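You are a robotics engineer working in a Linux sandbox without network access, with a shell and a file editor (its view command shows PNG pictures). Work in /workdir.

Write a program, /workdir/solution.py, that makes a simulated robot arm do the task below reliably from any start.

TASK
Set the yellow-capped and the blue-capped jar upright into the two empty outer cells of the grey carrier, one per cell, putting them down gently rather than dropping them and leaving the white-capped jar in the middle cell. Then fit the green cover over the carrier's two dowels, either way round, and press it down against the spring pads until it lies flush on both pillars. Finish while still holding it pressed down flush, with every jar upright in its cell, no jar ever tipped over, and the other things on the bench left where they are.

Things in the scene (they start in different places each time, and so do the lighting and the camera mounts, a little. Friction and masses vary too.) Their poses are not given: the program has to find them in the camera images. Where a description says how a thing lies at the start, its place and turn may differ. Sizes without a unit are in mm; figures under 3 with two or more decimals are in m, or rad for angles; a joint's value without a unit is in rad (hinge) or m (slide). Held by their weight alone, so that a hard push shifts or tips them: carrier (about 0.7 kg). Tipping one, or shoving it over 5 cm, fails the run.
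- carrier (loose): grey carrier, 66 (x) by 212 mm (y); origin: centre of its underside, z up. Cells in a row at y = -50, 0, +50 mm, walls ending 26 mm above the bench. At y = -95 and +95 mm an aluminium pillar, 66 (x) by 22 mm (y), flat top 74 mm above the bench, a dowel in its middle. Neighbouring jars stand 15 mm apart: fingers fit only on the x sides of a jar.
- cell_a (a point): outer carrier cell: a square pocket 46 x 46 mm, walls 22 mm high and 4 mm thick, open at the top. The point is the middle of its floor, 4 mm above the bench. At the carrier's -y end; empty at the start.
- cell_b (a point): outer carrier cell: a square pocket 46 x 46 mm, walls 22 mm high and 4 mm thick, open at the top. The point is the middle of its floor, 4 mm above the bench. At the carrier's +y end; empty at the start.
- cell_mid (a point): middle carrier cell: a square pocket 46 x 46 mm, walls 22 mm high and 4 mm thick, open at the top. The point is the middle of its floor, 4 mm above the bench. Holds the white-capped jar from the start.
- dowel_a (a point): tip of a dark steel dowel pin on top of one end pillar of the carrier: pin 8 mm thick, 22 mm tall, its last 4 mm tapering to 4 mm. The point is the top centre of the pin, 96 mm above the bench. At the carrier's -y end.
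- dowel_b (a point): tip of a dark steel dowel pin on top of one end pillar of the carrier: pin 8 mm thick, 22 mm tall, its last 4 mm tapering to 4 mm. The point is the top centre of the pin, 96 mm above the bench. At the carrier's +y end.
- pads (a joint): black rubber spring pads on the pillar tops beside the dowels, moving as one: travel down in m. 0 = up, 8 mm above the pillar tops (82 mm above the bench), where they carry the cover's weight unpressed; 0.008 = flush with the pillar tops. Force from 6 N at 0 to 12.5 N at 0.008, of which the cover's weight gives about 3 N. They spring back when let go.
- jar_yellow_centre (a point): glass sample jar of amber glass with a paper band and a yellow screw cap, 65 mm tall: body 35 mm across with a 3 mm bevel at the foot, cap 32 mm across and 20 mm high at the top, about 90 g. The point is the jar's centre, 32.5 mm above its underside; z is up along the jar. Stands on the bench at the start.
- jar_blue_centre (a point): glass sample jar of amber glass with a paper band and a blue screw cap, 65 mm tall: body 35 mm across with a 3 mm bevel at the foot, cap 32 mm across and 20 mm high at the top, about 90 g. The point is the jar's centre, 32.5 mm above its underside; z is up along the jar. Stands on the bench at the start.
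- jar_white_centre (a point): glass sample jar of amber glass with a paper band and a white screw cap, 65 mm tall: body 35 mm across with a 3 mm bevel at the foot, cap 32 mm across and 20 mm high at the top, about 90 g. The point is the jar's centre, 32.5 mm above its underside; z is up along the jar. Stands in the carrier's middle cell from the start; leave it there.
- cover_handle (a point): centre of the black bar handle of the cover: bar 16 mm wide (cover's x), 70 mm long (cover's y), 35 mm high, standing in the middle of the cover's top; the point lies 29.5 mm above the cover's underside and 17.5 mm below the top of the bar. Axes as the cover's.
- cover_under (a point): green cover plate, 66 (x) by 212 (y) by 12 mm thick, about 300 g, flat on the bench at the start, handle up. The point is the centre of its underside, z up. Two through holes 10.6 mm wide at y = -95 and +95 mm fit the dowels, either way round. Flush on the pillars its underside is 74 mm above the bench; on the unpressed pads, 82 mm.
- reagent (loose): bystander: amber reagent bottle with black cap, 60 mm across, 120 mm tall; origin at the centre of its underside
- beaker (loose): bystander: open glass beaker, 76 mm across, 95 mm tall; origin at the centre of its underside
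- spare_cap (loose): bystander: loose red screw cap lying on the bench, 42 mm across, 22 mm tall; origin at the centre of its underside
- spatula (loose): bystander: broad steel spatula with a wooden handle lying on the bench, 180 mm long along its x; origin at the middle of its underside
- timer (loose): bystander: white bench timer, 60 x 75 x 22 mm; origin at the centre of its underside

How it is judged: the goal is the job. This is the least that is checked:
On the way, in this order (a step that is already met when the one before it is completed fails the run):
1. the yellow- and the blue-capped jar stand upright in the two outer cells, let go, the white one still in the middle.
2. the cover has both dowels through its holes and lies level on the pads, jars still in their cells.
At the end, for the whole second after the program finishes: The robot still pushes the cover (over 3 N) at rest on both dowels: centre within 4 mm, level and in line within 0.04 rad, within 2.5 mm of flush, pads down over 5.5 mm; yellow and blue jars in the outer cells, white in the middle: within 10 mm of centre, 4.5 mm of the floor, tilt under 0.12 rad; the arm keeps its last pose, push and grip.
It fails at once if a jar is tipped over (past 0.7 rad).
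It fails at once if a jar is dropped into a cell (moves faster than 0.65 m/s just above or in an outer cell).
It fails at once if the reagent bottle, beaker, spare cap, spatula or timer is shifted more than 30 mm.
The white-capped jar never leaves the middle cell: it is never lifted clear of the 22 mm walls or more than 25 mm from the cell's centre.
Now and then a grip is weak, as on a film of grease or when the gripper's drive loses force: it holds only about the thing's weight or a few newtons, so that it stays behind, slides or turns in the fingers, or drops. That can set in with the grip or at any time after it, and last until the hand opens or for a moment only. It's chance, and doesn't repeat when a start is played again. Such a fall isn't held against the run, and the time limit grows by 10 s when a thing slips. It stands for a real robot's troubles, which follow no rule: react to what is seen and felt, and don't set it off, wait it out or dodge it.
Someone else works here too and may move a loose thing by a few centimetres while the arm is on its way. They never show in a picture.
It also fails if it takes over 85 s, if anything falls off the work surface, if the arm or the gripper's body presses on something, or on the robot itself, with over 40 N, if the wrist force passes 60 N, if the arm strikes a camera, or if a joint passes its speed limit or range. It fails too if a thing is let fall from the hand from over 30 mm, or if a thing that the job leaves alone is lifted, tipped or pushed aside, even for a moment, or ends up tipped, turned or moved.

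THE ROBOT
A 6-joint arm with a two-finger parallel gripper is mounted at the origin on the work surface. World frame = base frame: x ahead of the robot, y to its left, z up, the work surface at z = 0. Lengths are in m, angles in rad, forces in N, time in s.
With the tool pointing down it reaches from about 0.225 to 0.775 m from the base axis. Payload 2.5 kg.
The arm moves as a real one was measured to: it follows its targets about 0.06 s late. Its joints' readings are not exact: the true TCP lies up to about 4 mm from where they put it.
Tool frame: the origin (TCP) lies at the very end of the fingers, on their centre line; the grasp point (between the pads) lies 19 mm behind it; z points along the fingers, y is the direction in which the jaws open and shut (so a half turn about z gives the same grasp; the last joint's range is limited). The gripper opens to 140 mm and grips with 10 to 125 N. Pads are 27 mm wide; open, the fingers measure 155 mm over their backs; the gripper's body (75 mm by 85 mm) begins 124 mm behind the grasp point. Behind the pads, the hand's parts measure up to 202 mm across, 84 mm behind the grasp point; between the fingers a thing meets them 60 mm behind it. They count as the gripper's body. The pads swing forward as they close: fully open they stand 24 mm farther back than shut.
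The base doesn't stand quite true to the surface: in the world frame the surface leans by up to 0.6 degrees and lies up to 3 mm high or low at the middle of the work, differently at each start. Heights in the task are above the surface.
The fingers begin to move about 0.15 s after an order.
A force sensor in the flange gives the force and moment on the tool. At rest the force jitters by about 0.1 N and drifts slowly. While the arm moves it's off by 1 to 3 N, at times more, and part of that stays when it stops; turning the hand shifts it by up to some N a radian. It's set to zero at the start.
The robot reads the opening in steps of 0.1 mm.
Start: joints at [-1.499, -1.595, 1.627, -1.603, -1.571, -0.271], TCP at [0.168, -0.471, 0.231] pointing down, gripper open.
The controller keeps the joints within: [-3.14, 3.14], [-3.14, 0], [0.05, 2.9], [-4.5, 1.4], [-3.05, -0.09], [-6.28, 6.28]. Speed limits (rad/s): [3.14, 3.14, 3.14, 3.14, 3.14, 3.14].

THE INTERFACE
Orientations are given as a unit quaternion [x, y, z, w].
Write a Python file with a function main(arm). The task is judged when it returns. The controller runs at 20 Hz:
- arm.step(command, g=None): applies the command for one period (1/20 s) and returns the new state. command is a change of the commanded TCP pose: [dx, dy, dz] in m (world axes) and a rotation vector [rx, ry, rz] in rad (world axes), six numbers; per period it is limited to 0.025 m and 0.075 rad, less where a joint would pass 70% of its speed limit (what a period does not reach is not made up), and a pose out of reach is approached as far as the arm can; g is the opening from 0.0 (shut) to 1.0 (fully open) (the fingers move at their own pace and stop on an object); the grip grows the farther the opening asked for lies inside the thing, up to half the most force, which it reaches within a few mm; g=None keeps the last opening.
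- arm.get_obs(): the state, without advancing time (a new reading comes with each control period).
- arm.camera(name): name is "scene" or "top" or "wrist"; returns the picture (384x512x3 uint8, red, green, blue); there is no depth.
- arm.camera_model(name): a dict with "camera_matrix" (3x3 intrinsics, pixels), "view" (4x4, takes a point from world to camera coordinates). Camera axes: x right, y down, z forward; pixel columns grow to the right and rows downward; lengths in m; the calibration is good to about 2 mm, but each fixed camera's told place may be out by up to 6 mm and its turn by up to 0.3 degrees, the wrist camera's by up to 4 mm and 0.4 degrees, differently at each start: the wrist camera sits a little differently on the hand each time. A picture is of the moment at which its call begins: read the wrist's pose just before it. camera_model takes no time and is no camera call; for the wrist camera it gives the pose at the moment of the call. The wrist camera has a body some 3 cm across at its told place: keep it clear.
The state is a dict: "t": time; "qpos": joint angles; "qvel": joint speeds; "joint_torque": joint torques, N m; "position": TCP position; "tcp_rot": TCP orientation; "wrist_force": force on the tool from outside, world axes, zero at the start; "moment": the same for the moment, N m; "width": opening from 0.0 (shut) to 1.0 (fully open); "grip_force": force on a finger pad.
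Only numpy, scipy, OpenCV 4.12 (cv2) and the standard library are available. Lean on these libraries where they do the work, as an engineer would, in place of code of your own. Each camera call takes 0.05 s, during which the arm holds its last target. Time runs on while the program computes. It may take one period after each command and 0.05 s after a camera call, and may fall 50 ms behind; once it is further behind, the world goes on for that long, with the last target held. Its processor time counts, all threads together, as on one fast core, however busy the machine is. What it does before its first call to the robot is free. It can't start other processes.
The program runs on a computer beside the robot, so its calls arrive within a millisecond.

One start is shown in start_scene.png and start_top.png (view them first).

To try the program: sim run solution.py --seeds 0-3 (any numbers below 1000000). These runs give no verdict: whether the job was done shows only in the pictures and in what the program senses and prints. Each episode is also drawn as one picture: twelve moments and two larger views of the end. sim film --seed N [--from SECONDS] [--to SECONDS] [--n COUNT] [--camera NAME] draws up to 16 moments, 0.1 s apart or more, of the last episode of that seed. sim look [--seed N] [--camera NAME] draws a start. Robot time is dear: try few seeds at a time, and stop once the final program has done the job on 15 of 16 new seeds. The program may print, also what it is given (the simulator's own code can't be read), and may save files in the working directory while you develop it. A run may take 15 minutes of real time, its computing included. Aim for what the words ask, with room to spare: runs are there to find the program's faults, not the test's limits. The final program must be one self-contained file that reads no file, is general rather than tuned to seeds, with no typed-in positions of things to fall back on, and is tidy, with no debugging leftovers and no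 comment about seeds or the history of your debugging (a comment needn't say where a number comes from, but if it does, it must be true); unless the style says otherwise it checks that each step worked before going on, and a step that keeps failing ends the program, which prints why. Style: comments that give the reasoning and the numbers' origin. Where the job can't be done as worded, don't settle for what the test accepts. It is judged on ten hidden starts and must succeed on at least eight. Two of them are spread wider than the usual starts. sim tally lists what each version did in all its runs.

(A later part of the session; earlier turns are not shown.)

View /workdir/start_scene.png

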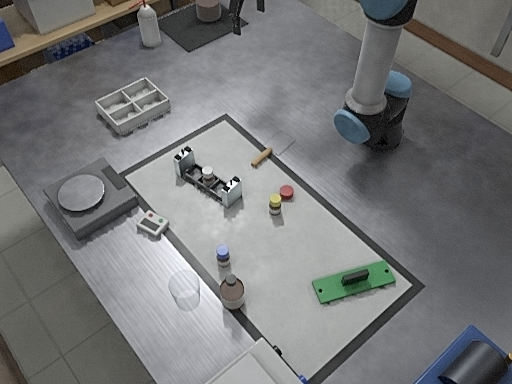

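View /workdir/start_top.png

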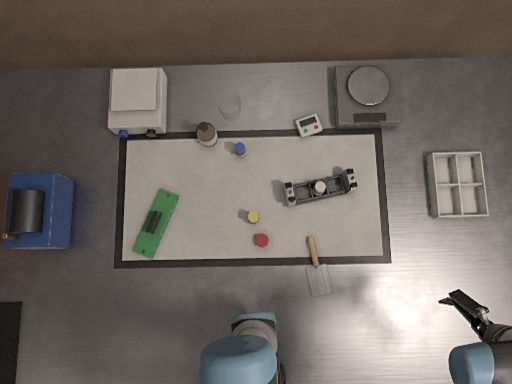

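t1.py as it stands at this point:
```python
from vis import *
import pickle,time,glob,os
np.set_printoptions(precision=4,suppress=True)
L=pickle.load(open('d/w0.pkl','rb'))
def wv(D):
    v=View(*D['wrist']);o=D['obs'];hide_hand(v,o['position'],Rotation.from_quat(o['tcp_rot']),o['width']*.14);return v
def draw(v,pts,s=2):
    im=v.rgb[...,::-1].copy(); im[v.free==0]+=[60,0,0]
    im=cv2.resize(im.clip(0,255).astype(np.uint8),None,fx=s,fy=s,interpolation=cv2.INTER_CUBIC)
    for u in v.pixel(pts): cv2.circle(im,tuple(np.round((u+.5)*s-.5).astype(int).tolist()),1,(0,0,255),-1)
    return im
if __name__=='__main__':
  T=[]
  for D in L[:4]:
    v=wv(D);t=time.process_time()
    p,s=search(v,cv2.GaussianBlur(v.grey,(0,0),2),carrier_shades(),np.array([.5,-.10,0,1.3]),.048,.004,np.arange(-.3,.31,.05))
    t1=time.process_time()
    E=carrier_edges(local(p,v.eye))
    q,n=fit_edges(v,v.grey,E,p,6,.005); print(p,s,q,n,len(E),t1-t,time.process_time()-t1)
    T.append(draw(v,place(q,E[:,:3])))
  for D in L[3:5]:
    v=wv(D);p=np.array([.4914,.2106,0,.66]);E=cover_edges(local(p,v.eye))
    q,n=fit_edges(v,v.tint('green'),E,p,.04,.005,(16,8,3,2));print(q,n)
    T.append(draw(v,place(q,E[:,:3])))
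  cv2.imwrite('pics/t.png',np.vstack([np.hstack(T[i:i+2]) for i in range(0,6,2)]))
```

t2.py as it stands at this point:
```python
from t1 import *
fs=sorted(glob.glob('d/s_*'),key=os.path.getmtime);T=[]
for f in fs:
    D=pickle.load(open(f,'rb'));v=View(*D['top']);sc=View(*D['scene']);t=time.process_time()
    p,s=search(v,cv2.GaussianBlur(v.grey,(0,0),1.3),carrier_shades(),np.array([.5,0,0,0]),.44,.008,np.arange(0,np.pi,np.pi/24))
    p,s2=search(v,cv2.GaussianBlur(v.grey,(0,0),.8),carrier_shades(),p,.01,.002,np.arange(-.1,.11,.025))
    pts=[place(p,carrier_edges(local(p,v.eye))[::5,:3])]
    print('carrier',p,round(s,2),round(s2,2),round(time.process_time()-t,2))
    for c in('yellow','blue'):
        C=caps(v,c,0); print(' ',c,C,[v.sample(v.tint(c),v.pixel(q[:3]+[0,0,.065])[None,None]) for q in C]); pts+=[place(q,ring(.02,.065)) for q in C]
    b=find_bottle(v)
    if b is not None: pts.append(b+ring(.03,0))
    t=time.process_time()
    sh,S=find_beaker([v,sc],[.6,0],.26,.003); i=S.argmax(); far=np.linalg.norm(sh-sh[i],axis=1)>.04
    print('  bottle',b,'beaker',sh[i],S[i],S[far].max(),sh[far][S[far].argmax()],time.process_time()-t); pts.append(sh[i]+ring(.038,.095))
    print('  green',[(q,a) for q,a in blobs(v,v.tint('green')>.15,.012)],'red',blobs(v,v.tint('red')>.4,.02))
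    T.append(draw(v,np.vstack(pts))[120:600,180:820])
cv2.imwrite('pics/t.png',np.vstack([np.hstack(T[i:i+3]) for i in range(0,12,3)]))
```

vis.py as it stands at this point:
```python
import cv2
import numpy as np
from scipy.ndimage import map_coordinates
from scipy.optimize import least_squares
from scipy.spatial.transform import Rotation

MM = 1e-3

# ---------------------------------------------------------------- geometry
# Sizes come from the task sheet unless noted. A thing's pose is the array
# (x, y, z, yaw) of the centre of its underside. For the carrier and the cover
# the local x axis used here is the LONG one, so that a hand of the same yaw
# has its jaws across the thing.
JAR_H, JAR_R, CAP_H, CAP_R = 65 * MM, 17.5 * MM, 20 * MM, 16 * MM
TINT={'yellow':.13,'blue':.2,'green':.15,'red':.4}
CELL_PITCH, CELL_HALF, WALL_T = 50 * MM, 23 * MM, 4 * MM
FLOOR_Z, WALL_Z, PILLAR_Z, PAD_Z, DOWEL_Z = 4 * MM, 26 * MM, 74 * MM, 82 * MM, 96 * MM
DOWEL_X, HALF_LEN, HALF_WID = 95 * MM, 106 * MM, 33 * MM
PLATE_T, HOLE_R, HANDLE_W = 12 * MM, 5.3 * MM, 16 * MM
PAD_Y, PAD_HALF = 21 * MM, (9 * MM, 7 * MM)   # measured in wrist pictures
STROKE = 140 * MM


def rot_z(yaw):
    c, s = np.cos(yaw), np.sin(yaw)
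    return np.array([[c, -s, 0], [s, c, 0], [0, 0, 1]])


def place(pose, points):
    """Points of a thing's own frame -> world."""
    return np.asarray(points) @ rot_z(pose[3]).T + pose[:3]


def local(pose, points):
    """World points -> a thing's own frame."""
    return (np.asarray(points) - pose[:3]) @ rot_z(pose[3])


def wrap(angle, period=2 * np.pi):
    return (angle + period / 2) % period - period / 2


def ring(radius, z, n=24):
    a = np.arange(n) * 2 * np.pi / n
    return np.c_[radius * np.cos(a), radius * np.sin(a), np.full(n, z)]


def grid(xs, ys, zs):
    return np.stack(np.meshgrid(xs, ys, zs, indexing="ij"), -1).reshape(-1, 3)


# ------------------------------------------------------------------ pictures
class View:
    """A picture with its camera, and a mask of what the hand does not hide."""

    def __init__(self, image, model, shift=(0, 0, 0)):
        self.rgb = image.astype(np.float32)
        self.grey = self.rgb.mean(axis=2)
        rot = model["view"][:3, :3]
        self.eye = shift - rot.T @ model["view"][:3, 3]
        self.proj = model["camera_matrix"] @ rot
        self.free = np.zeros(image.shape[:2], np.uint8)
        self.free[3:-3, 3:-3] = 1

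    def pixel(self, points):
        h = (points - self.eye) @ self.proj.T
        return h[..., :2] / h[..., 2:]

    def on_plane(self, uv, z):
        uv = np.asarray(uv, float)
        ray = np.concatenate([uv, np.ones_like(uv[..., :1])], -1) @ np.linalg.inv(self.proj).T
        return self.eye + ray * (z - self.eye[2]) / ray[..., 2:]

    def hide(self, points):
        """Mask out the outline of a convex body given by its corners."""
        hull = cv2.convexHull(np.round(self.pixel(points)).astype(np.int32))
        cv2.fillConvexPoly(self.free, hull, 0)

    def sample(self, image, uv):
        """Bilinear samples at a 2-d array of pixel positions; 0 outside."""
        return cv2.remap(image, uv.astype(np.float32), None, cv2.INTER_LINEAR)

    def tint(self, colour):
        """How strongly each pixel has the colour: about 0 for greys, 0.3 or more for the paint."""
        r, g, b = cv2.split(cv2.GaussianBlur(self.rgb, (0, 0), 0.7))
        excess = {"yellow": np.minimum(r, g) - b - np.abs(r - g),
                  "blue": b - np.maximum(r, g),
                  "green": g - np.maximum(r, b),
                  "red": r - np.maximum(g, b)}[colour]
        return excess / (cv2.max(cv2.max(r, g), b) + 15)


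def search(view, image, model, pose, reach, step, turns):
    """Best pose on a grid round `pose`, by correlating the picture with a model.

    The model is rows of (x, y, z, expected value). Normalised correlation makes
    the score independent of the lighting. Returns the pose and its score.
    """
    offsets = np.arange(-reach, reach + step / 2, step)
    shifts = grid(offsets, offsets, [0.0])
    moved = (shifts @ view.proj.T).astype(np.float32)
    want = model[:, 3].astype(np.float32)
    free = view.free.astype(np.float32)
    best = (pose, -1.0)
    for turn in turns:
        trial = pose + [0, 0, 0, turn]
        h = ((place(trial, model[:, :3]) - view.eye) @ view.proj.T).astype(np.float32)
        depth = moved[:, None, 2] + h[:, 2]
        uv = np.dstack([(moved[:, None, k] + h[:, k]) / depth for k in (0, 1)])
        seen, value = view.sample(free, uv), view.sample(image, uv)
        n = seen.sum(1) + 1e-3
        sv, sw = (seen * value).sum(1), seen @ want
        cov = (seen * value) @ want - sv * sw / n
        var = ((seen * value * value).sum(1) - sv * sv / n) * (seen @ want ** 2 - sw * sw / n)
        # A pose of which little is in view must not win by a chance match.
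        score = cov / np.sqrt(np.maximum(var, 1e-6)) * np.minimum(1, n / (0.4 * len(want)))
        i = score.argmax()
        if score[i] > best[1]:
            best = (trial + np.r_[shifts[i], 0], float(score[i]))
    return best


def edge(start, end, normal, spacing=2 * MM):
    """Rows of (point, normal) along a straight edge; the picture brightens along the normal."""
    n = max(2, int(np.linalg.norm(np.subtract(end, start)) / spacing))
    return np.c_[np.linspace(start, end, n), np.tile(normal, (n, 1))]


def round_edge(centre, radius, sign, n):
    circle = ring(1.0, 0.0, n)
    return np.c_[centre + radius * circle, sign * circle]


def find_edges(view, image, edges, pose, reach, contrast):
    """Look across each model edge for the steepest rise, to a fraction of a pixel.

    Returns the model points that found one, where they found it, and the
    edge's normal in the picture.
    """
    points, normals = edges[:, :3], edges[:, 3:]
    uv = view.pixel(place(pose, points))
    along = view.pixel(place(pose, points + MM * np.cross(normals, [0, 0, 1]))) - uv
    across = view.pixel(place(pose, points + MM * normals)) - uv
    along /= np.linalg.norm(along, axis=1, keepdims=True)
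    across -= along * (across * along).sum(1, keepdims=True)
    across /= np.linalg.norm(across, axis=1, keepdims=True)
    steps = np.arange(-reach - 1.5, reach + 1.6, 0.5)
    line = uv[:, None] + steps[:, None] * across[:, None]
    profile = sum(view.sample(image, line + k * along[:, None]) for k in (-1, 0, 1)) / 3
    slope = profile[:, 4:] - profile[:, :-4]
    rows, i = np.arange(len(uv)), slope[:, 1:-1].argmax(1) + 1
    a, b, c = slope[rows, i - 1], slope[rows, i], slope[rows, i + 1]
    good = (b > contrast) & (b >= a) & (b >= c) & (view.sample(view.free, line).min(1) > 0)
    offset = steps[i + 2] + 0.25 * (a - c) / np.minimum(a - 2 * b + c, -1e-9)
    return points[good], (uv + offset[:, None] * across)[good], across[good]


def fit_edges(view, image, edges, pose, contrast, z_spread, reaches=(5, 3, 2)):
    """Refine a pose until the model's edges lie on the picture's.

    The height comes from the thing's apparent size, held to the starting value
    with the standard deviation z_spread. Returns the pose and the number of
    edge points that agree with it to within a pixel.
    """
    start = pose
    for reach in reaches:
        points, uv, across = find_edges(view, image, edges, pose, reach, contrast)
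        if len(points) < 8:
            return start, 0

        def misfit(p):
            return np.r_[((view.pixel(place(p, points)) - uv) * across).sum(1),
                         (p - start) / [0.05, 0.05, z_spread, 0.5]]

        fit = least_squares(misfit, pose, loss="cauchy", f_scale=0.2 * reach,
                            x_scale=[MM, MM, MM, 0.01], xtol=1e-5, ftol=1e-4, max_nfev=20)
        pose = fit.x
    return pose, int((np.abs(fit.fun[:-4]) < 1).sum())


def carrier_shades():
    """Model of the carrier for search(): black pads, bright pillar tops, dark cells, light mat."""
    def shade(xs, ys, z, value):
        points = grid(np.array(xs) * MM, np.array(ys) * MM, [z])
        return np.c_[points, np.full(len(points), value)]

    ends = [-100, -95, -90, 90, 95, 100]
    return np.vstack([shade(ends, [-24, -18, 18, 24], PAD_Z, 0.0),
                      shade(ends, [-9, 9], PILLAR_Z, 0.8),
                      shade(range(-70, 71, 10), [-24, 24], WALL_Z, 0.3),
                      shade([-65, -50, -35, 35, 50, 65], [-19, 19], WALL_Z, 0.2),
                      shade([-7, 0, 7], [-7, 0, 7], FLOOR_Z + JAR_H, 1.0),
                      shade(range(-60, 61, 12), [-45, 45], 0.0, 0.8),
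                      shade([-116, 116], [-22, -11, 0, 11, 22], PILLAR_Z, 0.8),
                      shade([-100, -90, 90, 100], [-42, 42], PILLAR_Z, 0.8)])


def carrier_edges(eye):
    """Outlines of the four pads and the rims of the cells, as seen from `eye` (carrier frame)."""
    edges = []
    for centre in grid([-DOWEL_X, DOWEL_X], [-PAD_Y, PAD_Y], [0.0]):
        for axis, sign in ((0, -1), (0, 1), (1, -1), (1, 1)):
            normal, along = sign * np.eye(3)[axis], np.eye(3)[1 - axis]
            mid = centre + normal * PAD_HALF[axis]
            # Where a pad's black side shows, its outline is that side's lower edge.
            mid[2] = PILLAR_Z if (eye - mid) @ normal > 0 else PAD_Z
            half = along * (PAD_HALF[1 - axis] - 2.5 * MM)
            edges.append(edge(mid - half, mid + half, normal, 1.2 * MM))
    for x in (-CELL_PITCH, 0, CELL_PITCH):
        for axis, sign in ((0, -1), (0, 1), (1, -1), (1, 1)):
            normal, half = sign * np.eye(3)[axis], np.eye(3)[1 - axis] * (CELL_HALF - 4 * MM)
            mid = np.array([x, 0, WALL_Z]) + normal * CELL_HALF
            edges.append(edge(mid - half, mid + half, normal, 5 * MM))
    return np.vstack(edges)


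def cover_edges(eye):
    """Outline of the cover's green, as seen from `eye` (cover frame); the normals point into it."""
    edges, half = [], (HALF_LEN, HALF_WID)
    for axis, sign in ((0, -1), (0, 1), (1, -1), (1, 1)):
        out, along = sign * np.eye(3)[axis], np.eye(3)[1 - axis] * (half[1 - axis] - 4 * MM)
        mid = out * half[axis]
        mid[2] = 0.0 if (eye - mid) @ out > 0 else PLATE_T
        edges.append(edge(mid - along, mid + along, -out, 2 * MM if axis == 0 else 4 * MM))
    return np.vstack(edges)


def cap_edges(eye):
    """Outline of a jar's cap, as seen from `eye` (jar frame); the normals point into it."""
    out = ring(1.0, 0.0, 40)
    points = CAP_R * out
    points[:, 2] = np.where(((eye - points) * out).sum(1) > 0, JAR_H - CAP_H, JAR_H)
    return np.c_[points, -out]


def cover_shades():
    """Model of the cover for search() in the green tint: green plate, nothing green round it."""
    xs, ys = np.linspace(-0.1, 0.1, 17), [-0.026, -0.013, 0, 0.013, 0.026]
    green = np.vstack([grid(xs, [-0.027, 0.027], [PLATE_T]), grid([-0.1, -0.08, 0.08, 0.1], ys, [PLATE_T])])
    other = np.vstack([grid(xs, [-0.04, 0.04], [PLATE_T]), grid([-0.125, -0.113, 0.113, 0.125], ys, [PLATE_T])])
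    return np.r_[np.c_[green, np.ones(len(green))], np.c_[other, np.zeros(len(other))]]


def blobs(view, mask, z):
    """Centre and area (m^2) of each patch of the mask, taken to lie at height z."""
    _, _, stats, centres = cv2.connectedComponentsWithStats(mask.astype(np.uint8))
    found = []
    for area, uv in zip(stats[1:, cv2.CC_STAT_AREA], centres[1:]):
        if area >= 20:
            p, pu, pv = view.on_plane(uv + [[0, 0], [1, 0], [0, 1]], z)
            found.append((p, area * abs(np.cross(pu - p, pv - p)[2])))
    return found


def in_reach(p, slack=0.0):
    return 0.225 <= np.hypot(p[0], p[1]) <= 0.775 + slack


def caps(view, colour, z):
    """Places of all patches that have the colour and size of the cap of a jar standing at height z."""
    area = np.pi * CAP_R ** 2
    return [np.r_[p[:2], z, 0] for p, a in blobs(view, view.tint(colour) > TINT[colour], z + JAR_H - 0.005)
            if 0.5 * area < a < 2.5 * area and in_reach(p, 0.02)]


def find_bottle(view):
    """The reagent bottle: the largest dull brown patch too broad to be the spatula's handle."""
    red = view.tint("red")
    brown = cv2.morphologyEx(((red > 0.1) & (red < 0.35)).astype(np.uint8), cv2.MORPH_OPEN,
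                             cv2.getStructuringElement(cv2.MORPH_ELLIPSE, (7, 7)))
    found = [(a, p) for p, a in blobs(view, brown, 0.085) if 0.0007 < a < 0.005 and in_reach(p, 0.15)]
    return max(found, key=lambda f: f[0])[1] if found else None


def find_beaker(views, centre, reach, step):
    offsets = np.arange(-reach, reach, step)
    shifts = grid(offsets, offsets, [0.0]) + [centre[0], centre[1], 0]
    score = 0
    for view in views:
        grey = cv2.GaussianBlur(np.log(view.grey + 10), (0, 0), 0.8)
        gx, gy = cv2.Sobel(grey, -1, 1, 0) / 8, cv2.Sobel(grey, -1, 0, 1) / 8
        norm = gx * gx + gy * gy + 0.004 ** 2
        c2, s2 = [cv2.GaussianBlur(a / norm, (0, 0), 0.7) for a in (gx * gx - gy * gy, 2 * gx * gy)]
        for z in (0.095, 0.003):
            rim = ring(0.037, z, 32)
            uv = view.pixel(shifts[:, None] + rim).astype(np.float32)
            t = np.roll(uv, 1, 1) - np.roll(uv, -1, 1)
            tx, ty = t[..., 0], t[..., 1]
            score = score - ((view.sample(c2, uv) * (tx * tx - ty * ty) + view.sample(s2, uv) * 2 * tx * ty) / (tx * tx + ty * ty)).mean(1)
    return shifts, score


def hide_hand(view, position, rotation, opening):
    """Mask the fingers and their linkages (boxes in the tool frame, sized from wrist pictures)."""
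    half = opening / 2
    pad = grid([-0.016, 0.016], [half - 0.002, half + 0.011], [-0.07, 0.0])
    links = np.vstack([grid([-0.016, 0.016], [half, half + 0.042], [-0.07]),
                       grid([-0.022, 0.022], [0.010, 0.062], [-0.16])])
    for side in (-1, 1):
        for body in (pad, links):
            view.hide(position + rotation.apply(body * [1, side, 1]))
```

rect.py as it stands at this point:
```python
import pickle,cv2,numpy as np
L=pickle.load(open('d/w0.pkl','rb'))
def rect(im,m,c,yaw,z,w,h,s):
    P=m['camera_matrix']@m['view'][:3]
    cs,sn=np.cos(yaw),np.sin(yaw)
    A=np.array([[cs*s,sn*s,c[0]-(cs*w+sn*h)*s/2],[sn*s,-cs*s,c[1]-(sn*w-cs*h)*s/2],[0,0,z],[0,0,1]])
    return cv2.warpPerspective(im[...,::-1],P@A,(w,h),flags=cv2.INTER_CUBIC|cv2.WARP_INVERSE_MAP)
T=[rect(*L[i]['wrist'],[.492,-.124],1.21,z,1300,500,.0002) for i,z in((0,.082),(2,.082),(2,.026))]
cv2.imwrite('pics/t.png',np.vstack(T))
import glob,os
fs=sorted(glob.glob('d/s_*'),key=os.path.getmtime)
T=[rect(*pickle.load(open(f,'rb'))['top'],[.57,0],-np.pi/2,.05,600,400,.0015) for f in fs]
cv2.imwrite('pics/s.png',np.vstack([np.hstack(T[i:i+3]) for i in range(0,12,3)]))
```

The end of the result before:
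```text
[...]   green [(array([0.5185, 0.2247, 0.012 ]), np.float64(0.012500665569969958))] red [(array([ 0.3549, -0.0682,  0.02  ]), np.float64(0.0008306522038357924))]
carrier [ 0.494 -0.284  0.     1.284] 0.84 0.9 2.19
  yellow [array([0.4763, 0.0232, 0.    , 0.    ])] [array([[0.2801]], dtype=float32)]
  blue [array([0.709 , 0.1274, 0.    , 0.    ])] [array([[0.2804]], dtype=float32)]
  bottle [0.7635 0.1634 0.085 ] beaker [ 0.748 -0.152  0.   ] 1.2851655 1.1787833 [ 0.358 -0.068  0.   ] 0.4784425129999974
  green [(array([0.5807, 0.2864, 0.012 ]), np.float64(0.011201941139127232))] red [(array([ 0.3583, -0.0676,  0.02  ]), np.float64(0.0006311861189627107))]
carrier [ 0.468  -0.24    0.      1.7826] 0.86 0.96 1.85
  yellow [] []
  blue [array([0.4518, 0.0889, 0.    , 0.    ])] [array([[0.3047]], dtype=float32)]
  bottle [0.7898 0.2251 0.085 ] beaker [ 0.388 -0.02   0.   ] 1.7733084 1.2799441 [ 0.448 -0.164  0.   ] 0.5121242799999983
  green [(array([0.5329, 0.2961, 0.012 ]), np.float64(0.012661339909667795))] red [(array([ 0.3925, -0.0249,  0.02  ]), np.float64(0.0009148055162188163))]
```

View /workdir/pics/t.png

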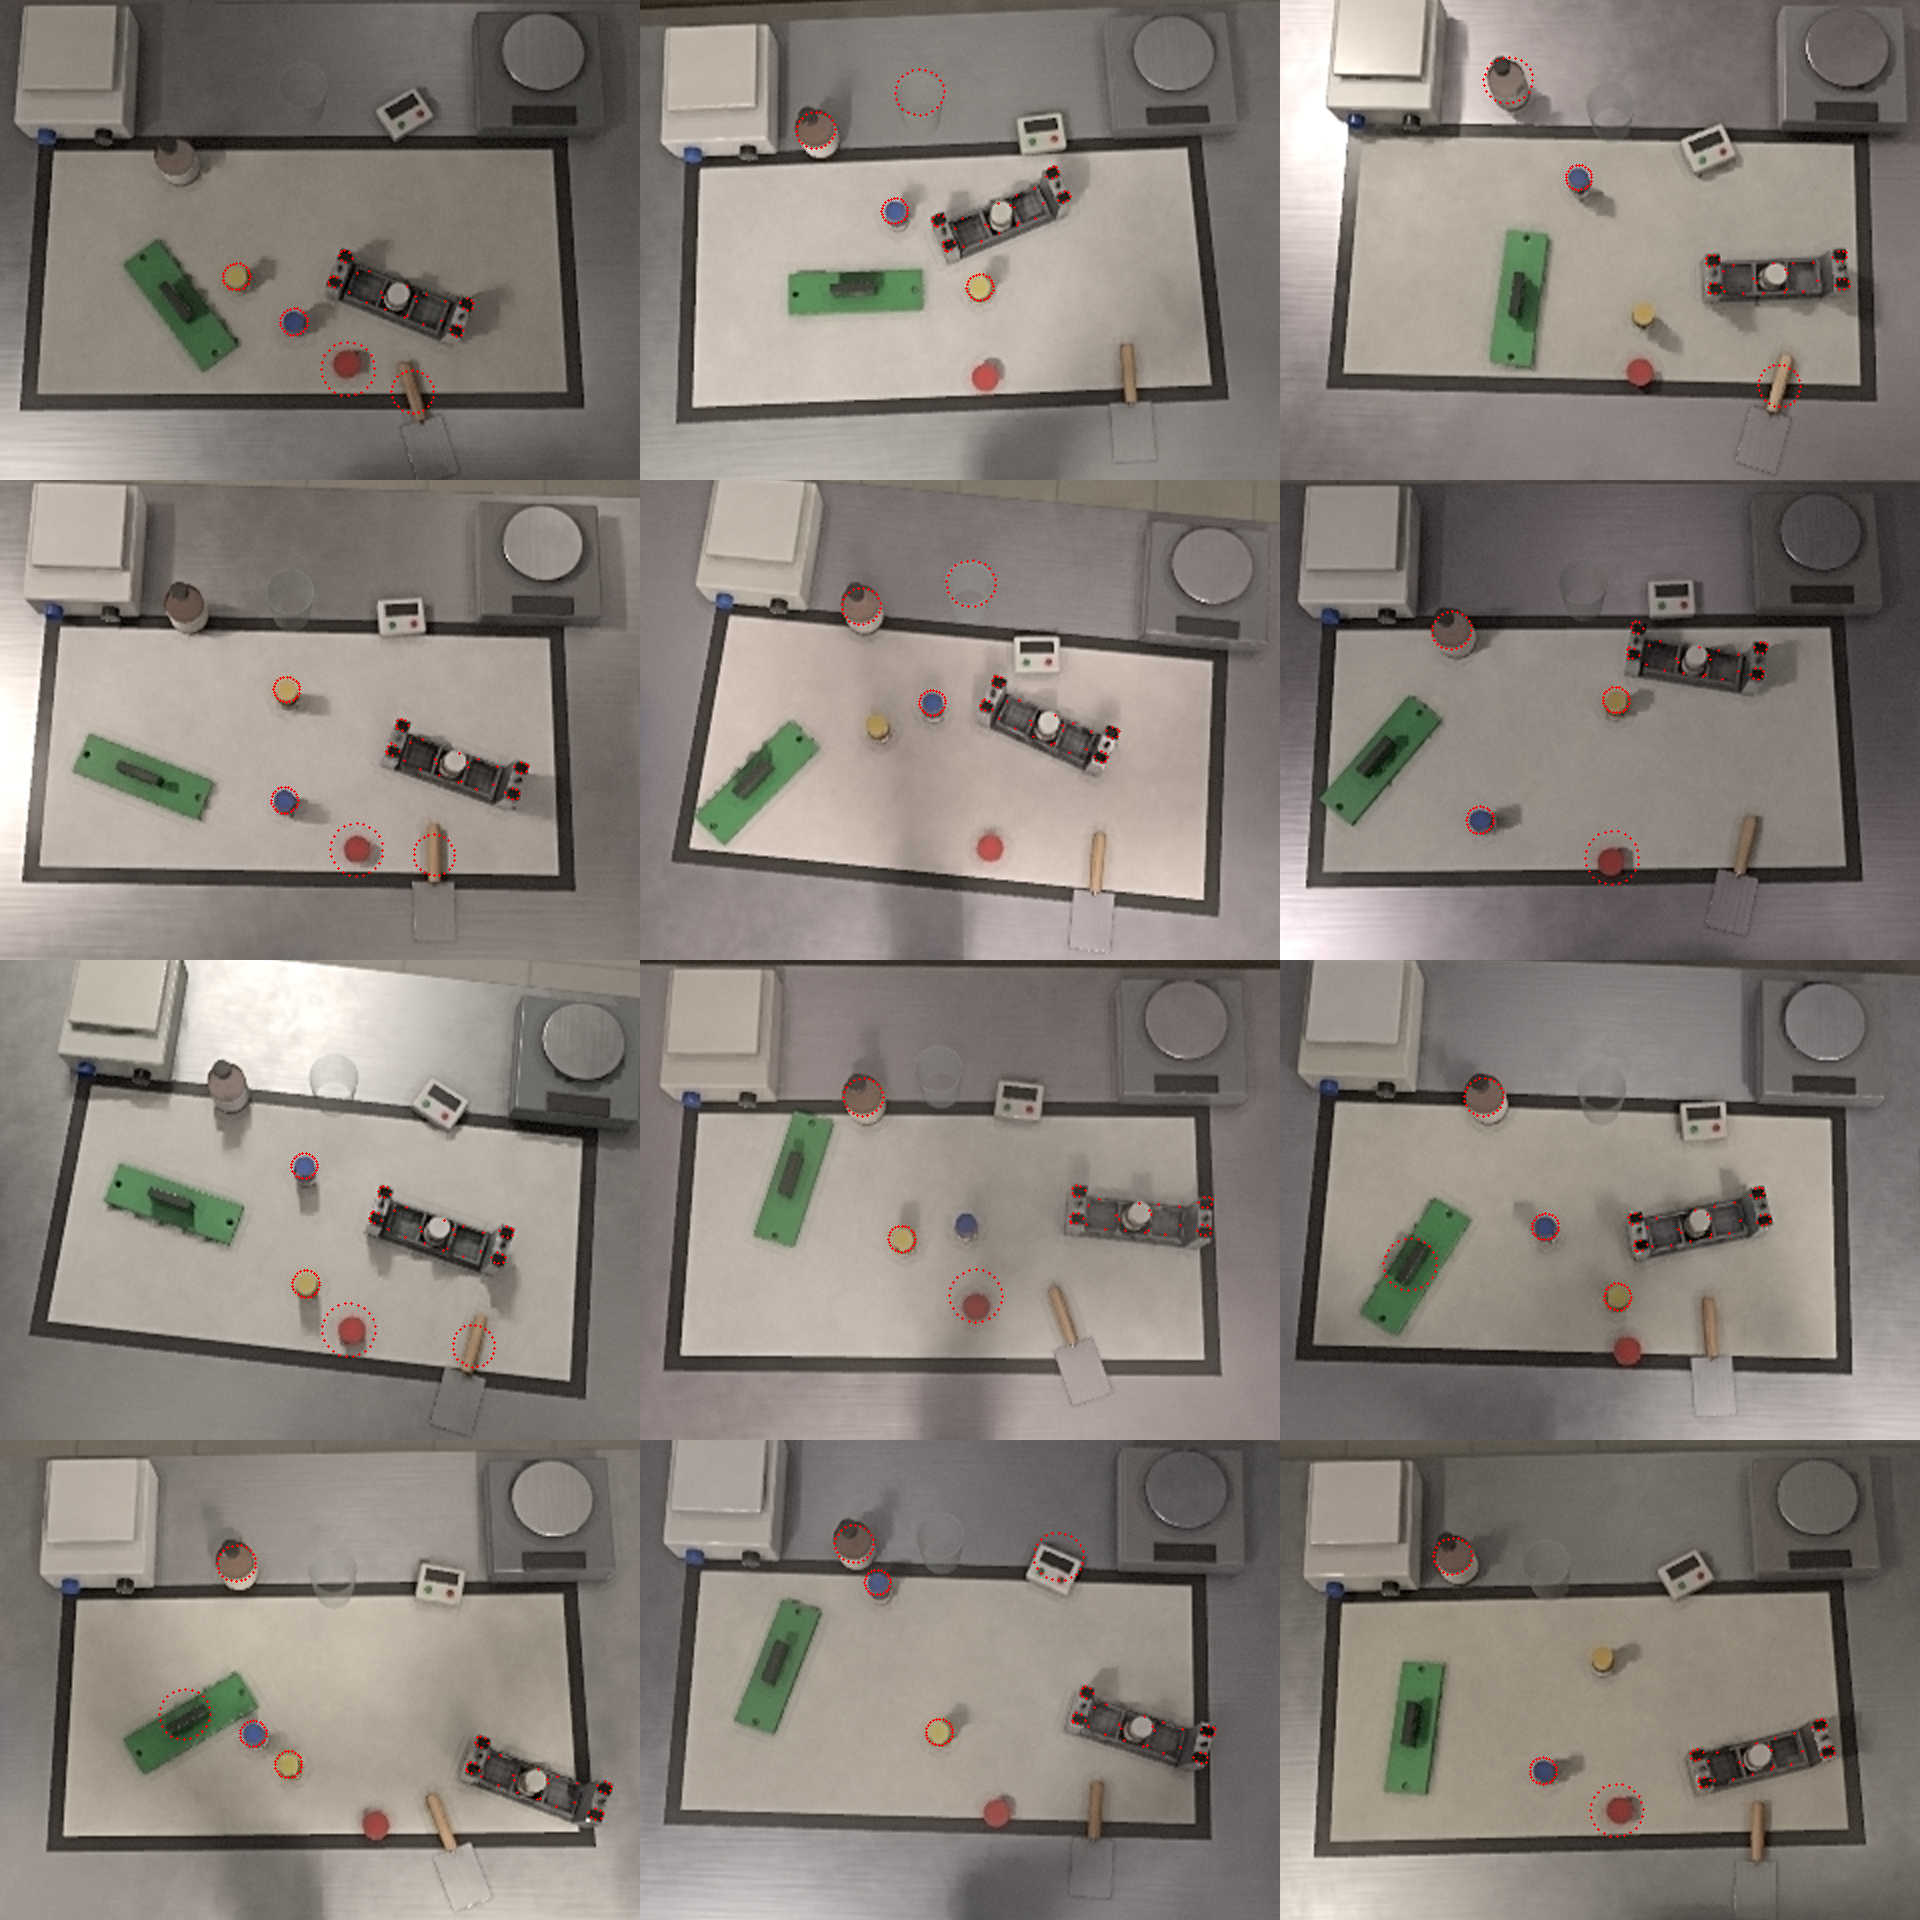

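```bash
cd /workdir; python3 - <<'E'
s=open('vis.py').read()
a=s.index('    def tint');b=s.index('def search')
s=s[:a]+'''    def tint(self, colour):
        """How strongly each pixel has the colour, as a share of its brightness; 0 for greys."""
        r, g, b = cv2.split(cv2.GaussianBlur(self.rgb, (0, 0), 0.7))
        return EXCESS[colour](r, g, b) / (cv2.max(cv2.max(r, g), b) + 15)


'''+s[b:]
s=s.replace('''        self.rgb = image.astype(np.float32)
''','''        # White balance: the brighter half of the picture's middle is mostly the light mat.
        middle = image[96:288:4, 128:384:4].reshape(-1, 3).astype(np.float32)
        white = np.median(middle[middle.sum(1) >= np.median(middle.sum(1))], axis=0)
        self.rgb = image * (160 / np.maximum(white, 1))
''')
s=s.replace("STROKE =",'''EXCESS = {"yellow": lambda r, g, b: np.minimum(r, g) - b - 0.7 * np.abs(r - g),
          "blue": lambda r, g, b: b - np.maximum(r, g),
          "green": lambda r, g, b: g - np.maximum(r, b),
          "red": lambda r, g, b: r - np.maximum(g, b)}
cv2.setNumThreads(1)
STROKE =''')
open('vis.py','w').write(s)
E
cat > t3.py <<'E'
from t1 import *
fs=sorted(glob.glob('d/s_*'),key=os.path.getmtime);T=[]
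for f in fs:
    D=pickle.load(open(f,'rb'));v=View(*D['top'])
    im=np.dstack([v.tint('blue'),v.tint('yellow'),v.tint('red')*2])*600
    T.append(cv2.resize(im.clip(0,255).astype(np.uint8)[60:300,0:400],None,fx=1.5,fy=1.5))
    print([ [(p[:2].round(2).tolist(),round(a*1e6),round(float(v.sample(v.tint(c),v.pixel(p)[None,None])[0,0]),2)) for p,a in blobs(v,v.tint(c)>th,.06) if in_reach(p,.06)] for c,th in(('yellow',.13),('blue',.2))])
    print('    ',[(p[:2].round(2).tolist(),round(a*1e6),round(float(v.sample(v.tint('red'),v.pixel(p)[None,None])[0,0]),2)) for p,a in blobs(v,v.tint('red')>.06,.06) if a>6e-4 and in_reach(p,.1)])
cv2.imwrite('pics/t.png',np.vstack([np.hstack(T[i:i+3]) for i in range(0,12,3)]))
E
python3 t3.py
```

View /workdir/pics/t.png

```text
[[([0.52, 0.12], 1073, 0.31)], [([0.52, 0.64], 28737, 0.3), ([0.46, 0.03], 744, 0.38)]]
     [([0.71, 0.22], 1395, 0.07), ([0.39, -0.05], 2242, 0.52), ([0.35, -0.14], 2413, 0.16)]
[[([0.5, -0.02], 1045, 0.31)], [([0.63, 0.1], 709, 0.36)]]
     [([0.77, 0.23], 2536, 0.13), ([0.36, -0.24], 2111, 0.11), ([0.36, -0.02], 2377, 0.5)]
[[([0.45, -0.05], 659, 0.22)], [([0.66, 0.06], 645, 0.33), ([0.5, 0.64], 28930, 0.25)]]
     [([0.82, 0.18], 1831, 0.06), ([0.44, -0.05], 942, 0.11), ([0.36, -0.04], 2473, 0.47), ([0.34, -0.25], 2554, 0.11)]
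[[([0.63, 0.05], 814, 0.25)], [([0.49, 0.6], 10226, 0.21), ([0.46, 0.05], 684, 0.36)]]
     [([0.77, 0.21], 2644, 0.11), ([0.62, 0.05], 1023, 0.08), ([0.38, -0.18], 2522, 0.13), ([0.39, -0.06], 2160, 0.49)]
[[([0.56, 0.15], 863, 0.26)], [([0.51, 0.64], 28181, 0.27), ([0.6, 0.07], 669, 0.34)]]
     [([0.75, 0.2], 2338, 0.11), ([0.56, 0.15], 881, 0.08), ([0.36, 0.73], 847, 0.07), ([0.39, -0.04], 2192, 0.47), ([0.39, -0.2], 1720, 0.1)]
[[([0.6, -0.03], 752, 0.24)], [([0.51, 0.64], 29665, 0.27), ([0.42, 0.17], 749, 0.38)]]
     [([0.72, 0.22], 2918, 0.09), ([0.59, -0.03], 1049, 0.1), ([0.38, -0.22], 2023, 0.11), ([0.35, -0.02], 2480, 0.51)]
[[([0.44, 0.03], 814, 0.25)], [([0.51, 0.65], 29290, 0.27), ([0.63, 0.05], 710, 0.36)]]
     [([0.75, 0.19], 1896, 0.07), ([0.38, -0.05], 2258, 0.5), ([0.38, -0.23], 2060, 0.13)]
[[([0.52, 0.08], 918, 0.26)], [([0.51, 0.66], 18936, 0.15), ([0.55, -0.02], 347, 0.26)]]
     [([0.75, 0.15], 2251, 0.11), ([0.41, -0.16], 1703, 0.1), ([0.42, -0.03], 1978, 0.37), ([0.33, 0.7], 6092, 0.07)]
[[([0.43, -0.04], 923, 0.29)], [([0.51, 0.63], 26071, 0.26), ([0.53, 0.07], 689, 0.37)]]
     [([0.74, 0.17], 2763, 0.11), ([0.39, -0.18], 2028, 0.13), ([0.35, -0.06], 2426, 0.5)]
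[[([0.44, 0.06], 1112, 0.34)], [([0.5, 0.64], 28123, 0.28), ([0.49, 0.12], 779, 0.38)]]
     [([0.77, 0.15], 2552, 0.13), ([0.35, -0.17], 2230, 0.13), ([0.35, -0.07], 2433, 0.47)]
[[([0.48, 0.02], 1065, 0.32)], [([0.71, 0.13], 721, 0.32), ([0.51, 0.65], 28697, 0.29)]]
     [([0.77, 0.17], 2056, 0.11), ([0.36, -0.21], 2135, 0.13), ([0.36, -0.07], 2342, 0.42)]
[[([0.63, -0.0], 670, 0.22)], [([0.52, 0.65], 29706, 0.27), ([0.45, 0.09], 706, 0.37)]]
     [([0.8, 0.23], 2472, 0.11), ([0.62, -0.01], 1127, 0.11), ([0.39, -0.03], 2148, 0.48), ([0.35, -0.23], 2400, 0.13)]
```

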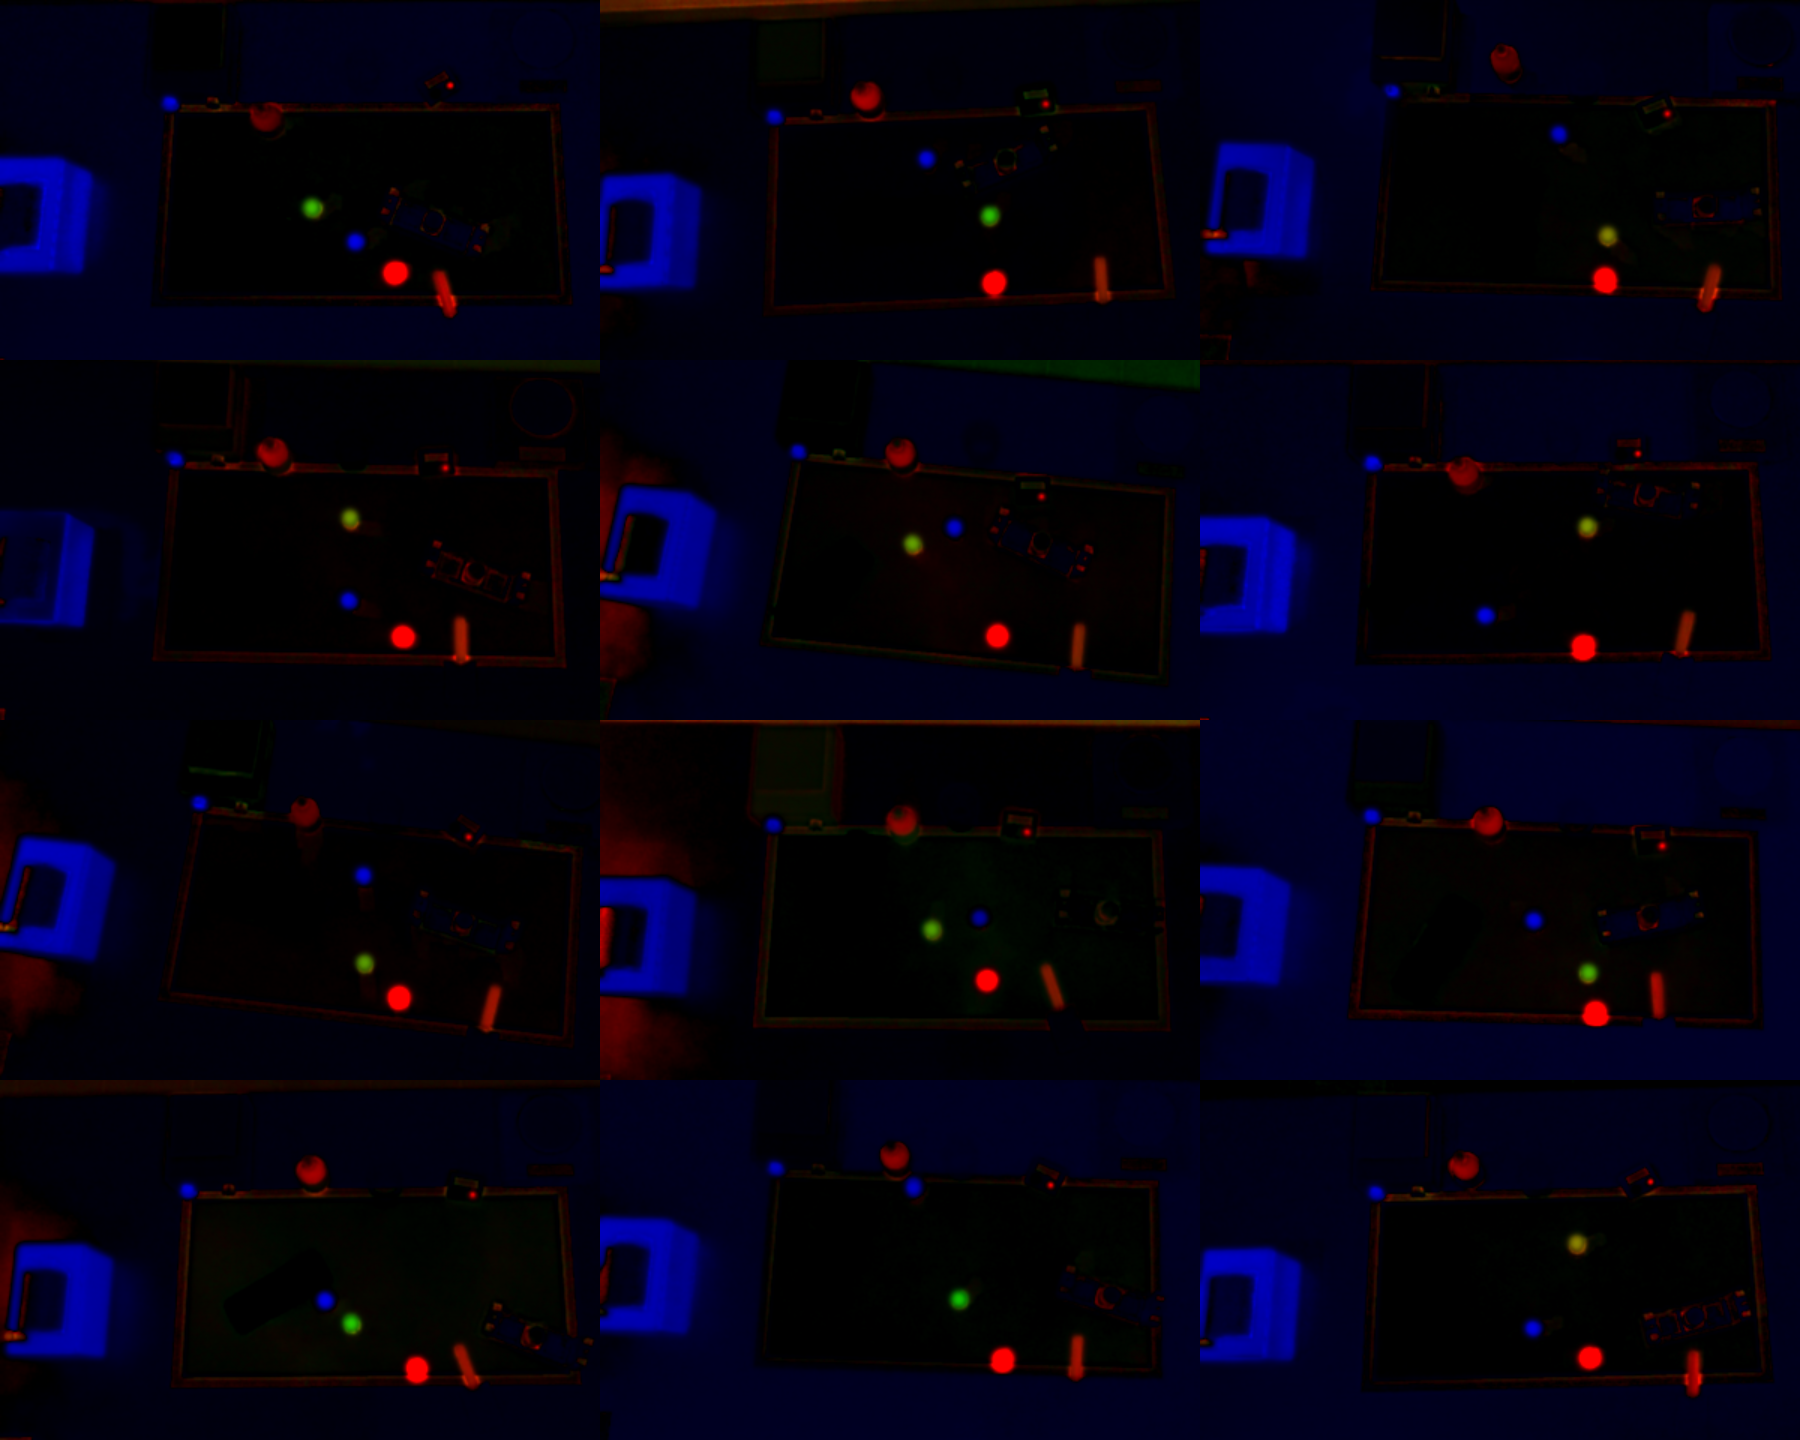

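```bash
cd /workdir; python3 - <<'E'
s=open('vis.py').read()
a=s.index('def blobs');b=s.index('def hide_hand')
s=s[:a]+'''def in_reach(points, slack=0.0):
    radius = np.hypot(points[..., 0], points[..., 1])
    return (radius > 0.225) & (radius < 0.775 + slack)


def plan(centre, reach, step, z):
    """World points of a square map of the level z round `centre`."""
    offsets = np.arange(-reach, reach + step / 2, step)
    return grid(centre[0] + offsets, centre[1] + offsets, [z]).reshape(len(offsets), -1, 3)


def disc(radius, inner=-1):
    """Kernel of a disc or, with `inner`, of a ring; radii in cells."""
    span = np.arange(-int(radius), int(radius) + 1)
    distance = np.hypot(span[:, None], span)
    return ((distance <= radius) & (distance > inner)).astype(np.uint8)


def find_spot(view, colour, radius, z, centre, reach):
    """A coloured disc at height z with none of that colour round it: its place and contrast."""
    step = 2.5 * MM
    points = plan(centre, reach, step, z)
    tint = view.sample(view.tint(colour).clip(0) * view.free, view.pixel(points))
    inside = disc(radius / step)
    around = disc((radius + 0.017) / step, (radius + 0.014) / step)
    contrast = cv2.filter2D(tint, -1, inside / inside.sum()) - cv2.dilate(tint, around)
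    contrast *= in_reach(points, 0.02)
    return points.reshape(-1, 3)[contrast.argmax()], float(contrast.max())


def find_bottle(view, centre, reach):
    """The reagent bottle's shoulder: the broadest dull brown patch. None if there is none."""
    step = 2.5 * MM
    points = plan(centre, reach, step, 0.085)
    uv = view.pixel(points)
    red, yellow = view.sample(view.tint("red"), uv), view.sample(view.tint("yellow"), uv)
    vivid = cv2.dilate(((red > 0.25) | (yellow > 0.12)).astype(np.uint8), disc(3))
    brown = (red > 0.04) & (vivid == 0) & in_reach(points, 0.1)
    radius = cv2.distanceTransform(brown.astype(np.uint8), cv2.DIST_L2, 5) * step
    return points.reshape(-1, 3)[radius.argmax()], radius.max()


def find_beaker(views, centre, reach):
    """The glass beaker shows only as faint rings, its rim and its foot: find where they line up."""
    step = 3 * MM
    circle = disc(BEAKER_R / step + 0.5, BEAKER_R / step - 0.5).astype(np.float32)
    span = np.arange(len(circle)) - len(circle) // 2
    radial = np.exp(2j * np.arctan2(span[:, None], span)) * circle / circle.sum()
    score = 0
    for view in views:
        grey = cv2.GaussianBlur(np.log(view.grey + 10), (0, 0), 0.7)
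        for z in (BEAKER_H, 0.003):
            points = plan(centre, reach, step, z)
            flat = view.sample(grey, view.pixel(points))
            slope = (cv2.Sobel(flat, -1, 1, 0) + 1j * cv2.Sobel(flat, -1, 0, 1)) / 8
            faint = cv2.dilate(np.abs(slope), disc(2)) < F1
            direction = faint * slope ** 2 / (np.abs(slope) ** 2 + F2 ** 2)
            score += (cv2.filter2D(direction.real, -1, radial.real) + cv2.filter2D(direction.imag, -1, radial.imag))
    return points.reshape(-1,3), (score*in_reach(points,.1)).ravel()
F1,F2=.06,.006
BEAKER_R,BEAKER_H=.0375,.095

'''+s[b:]
open('vis.py','w').write(s)
E
cat > t2.py <<'E'
from t1 import *
import vis
fs=sorted(glob.glob('d/s_*'),key=os.path.getmtime);T=[]
for f in fs:
    D=pickle.load(open(f,'rb'));v=View(*D['top']);sc=View(*D['scene']);t=time.process_time()
    pts=[];C=[.5,0]
    for c,r,z in(('yellow',.016,.06),('blue',.016,.06),('red',.021,.02)):
        q,s=find_spot(v,c,r,z,C,.45);print(c,round(s,2),end=' '); pts.append(q+ring(.02,0))
    b,r=find_bottle(v,C,.45);print('bottle',round(r,3),round(time.process_time()-t,2));pts.append(b+ring(.03,0))
    for vis.F1,vis.F2 in((.03,.004),(.1,.006),(.06,.003),(.06,.012),(.06,.006)):
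      sh,S=find_beaker([v,sc],C,.4); i=S.argmax(); far=np.linalg.norm(sh-sh[i],axis=1)>.04
      print('   ',sh[i][:2].round(2),S[i].round(2),S[far].max().round(2),end=' ')
    print(); pts.append(sh[i]+ring(.038,.092))
    T.append(draw(v,np.vstack(pts))[120:600,180:820])
cv2.imwrite('pics/t.png',np.vstack([np.hstack(T[i:i+3]) for i in range(0,12,3)]))
E
python3 t2.py
```

```text
yellow 0.22 blue 0.29 red 0.41 bottle 0.021 0.06
    [0.45 0.03] 0.84 0.72     [0.7  0.22] 0.77 0.76     [0.45 0.03] 0.89 0.84     [ 0.3  -0.23] 0.54 0.52     [0.45 0.03] 0.74 0.7 
yellow 0.23 blue 0.26 red 0.36 bottle 0.024 0.07
    [ 0.27 -0.11] 0.81 0.74     [0.81 0.06] 1.01 0.96     [0.81 0.06] 1.08 1.06     [ 0.22 -0.05] 0.66 0.66     [ 0.22 -0.05] 0.91 0.91 
yellow 0.15 blue 0.25 red 0.35 bottle 0.023 0.06
    [ 0.45 -0.05] 1.06 0.72     [ 0.45 -0.05] 0.89 0.87     [ 0.45 -0.05] 1.12 0.9     [ 0.26 -0.22] 0.68 0.58     [ 0.45 -0.05] 0.83 0.81 
yellow 0.17 blue 0.27 red 0.36 bottle 0.023 0.06
    [0.2  0.15] 0.92 0.77     [ 0.28 -0.17] 1.06 0.8     [ 0.28 -0.17] 1.17 0.98     [ 0.28 -0.17] 0.82 0.52     [ 0.28 -0.17] 1.06 0.8 
yellow 0.19 blue 0.25 red 0.36 bottle 0.023 0.06
    [ 0.39 -0.04] 0.93 0.87     [ 0.39 -0.04] 1.35 1.28     [0.55 0.15] 1.38 1.34     [0.55 0.14] 0.9 0.83     [0.55 0.15] 1.21 1.16 
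yellow 0.17 blue 0.28 red 0.38 bottle 0.025 0.05
    [ 0.16 -0.18] 0.79 0.7     [ 0.29 -0.2 ] 0.98 0.84     [ 0.16 -0.18] 1.01 0.94     [ 0.28 -0.2 ] 0.66 0.58     [ 0.28 -0.2 ] 0.85 0.84 
yellow 0.18 blue 0.26 red 0.39 bottle 0.022 0.06
    [ 0.39 -0.05] 0.87 0.85     [ 0.29 -0.21] 0.96 0.85     [0.44 0.03] 1.11 1.01     [ 0.29 -0.21] 0.68 0.58     [0.44 0.03] 0.91 0.86 
yellow 0.17 blue 0.18 red 0.29 bottle 0.021 0.06
    [0.53 0.08] 0.99 0.81     [ 0.43 -0.03] 1.35 1.15     [ 0.43 -0.03] 1.42 1.22     [ 0.43 -0.03] 1.07 0.75     [ 0.43 -0.03] 1.32 1.05 
yellow 0.2 blue 0.28 red 0.36 bottle 0.024 0.05
    [ 0.41 -0.27] 1.13 0.87     [ 0.43 -0.05] 1.06 1.05     [ 0.4  -0.27] 1.32 1.05     [ 0.43 -0.04] 0.65 0.62     [ 0.4  -0.27] 1.06 0.92 
yellow 0.22 blue 0.29 red 0.34 bottle 0.024 0.06
    [0.21 0.19] 0.74 0.74     [0.49 0.11] 0.91 0.89     [0.49 0.11] 0.95 0.92     [0.49 0.11] 0.62 0.57     [0.49 0.11] 0.83 0.77 
yellow 0.22 blue 0.22 red 0.31 bottle 0.022 0.06
    [0.48 0.03] 1.05 0.84     [0.78 0.03] 1.16 1.02     [0.48 0.03] 1.29 1.15     [0.78 0.03] 0.84 0.7     [0.78 0.03] 1.05 1.02 
yellow 0.14 blue 0.27 red 0.37 bottle 0.024 0.06
    [ 0.18 -0.31] 1.01 0.82     [ 0.18 -0.31] 0.91 0.89     [ 0.18 -0.31] 1.09 0.93     [ 0.28 -0.23] 0.65 0.62     [ 0.18 -0.31] 0.91 0.8
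```

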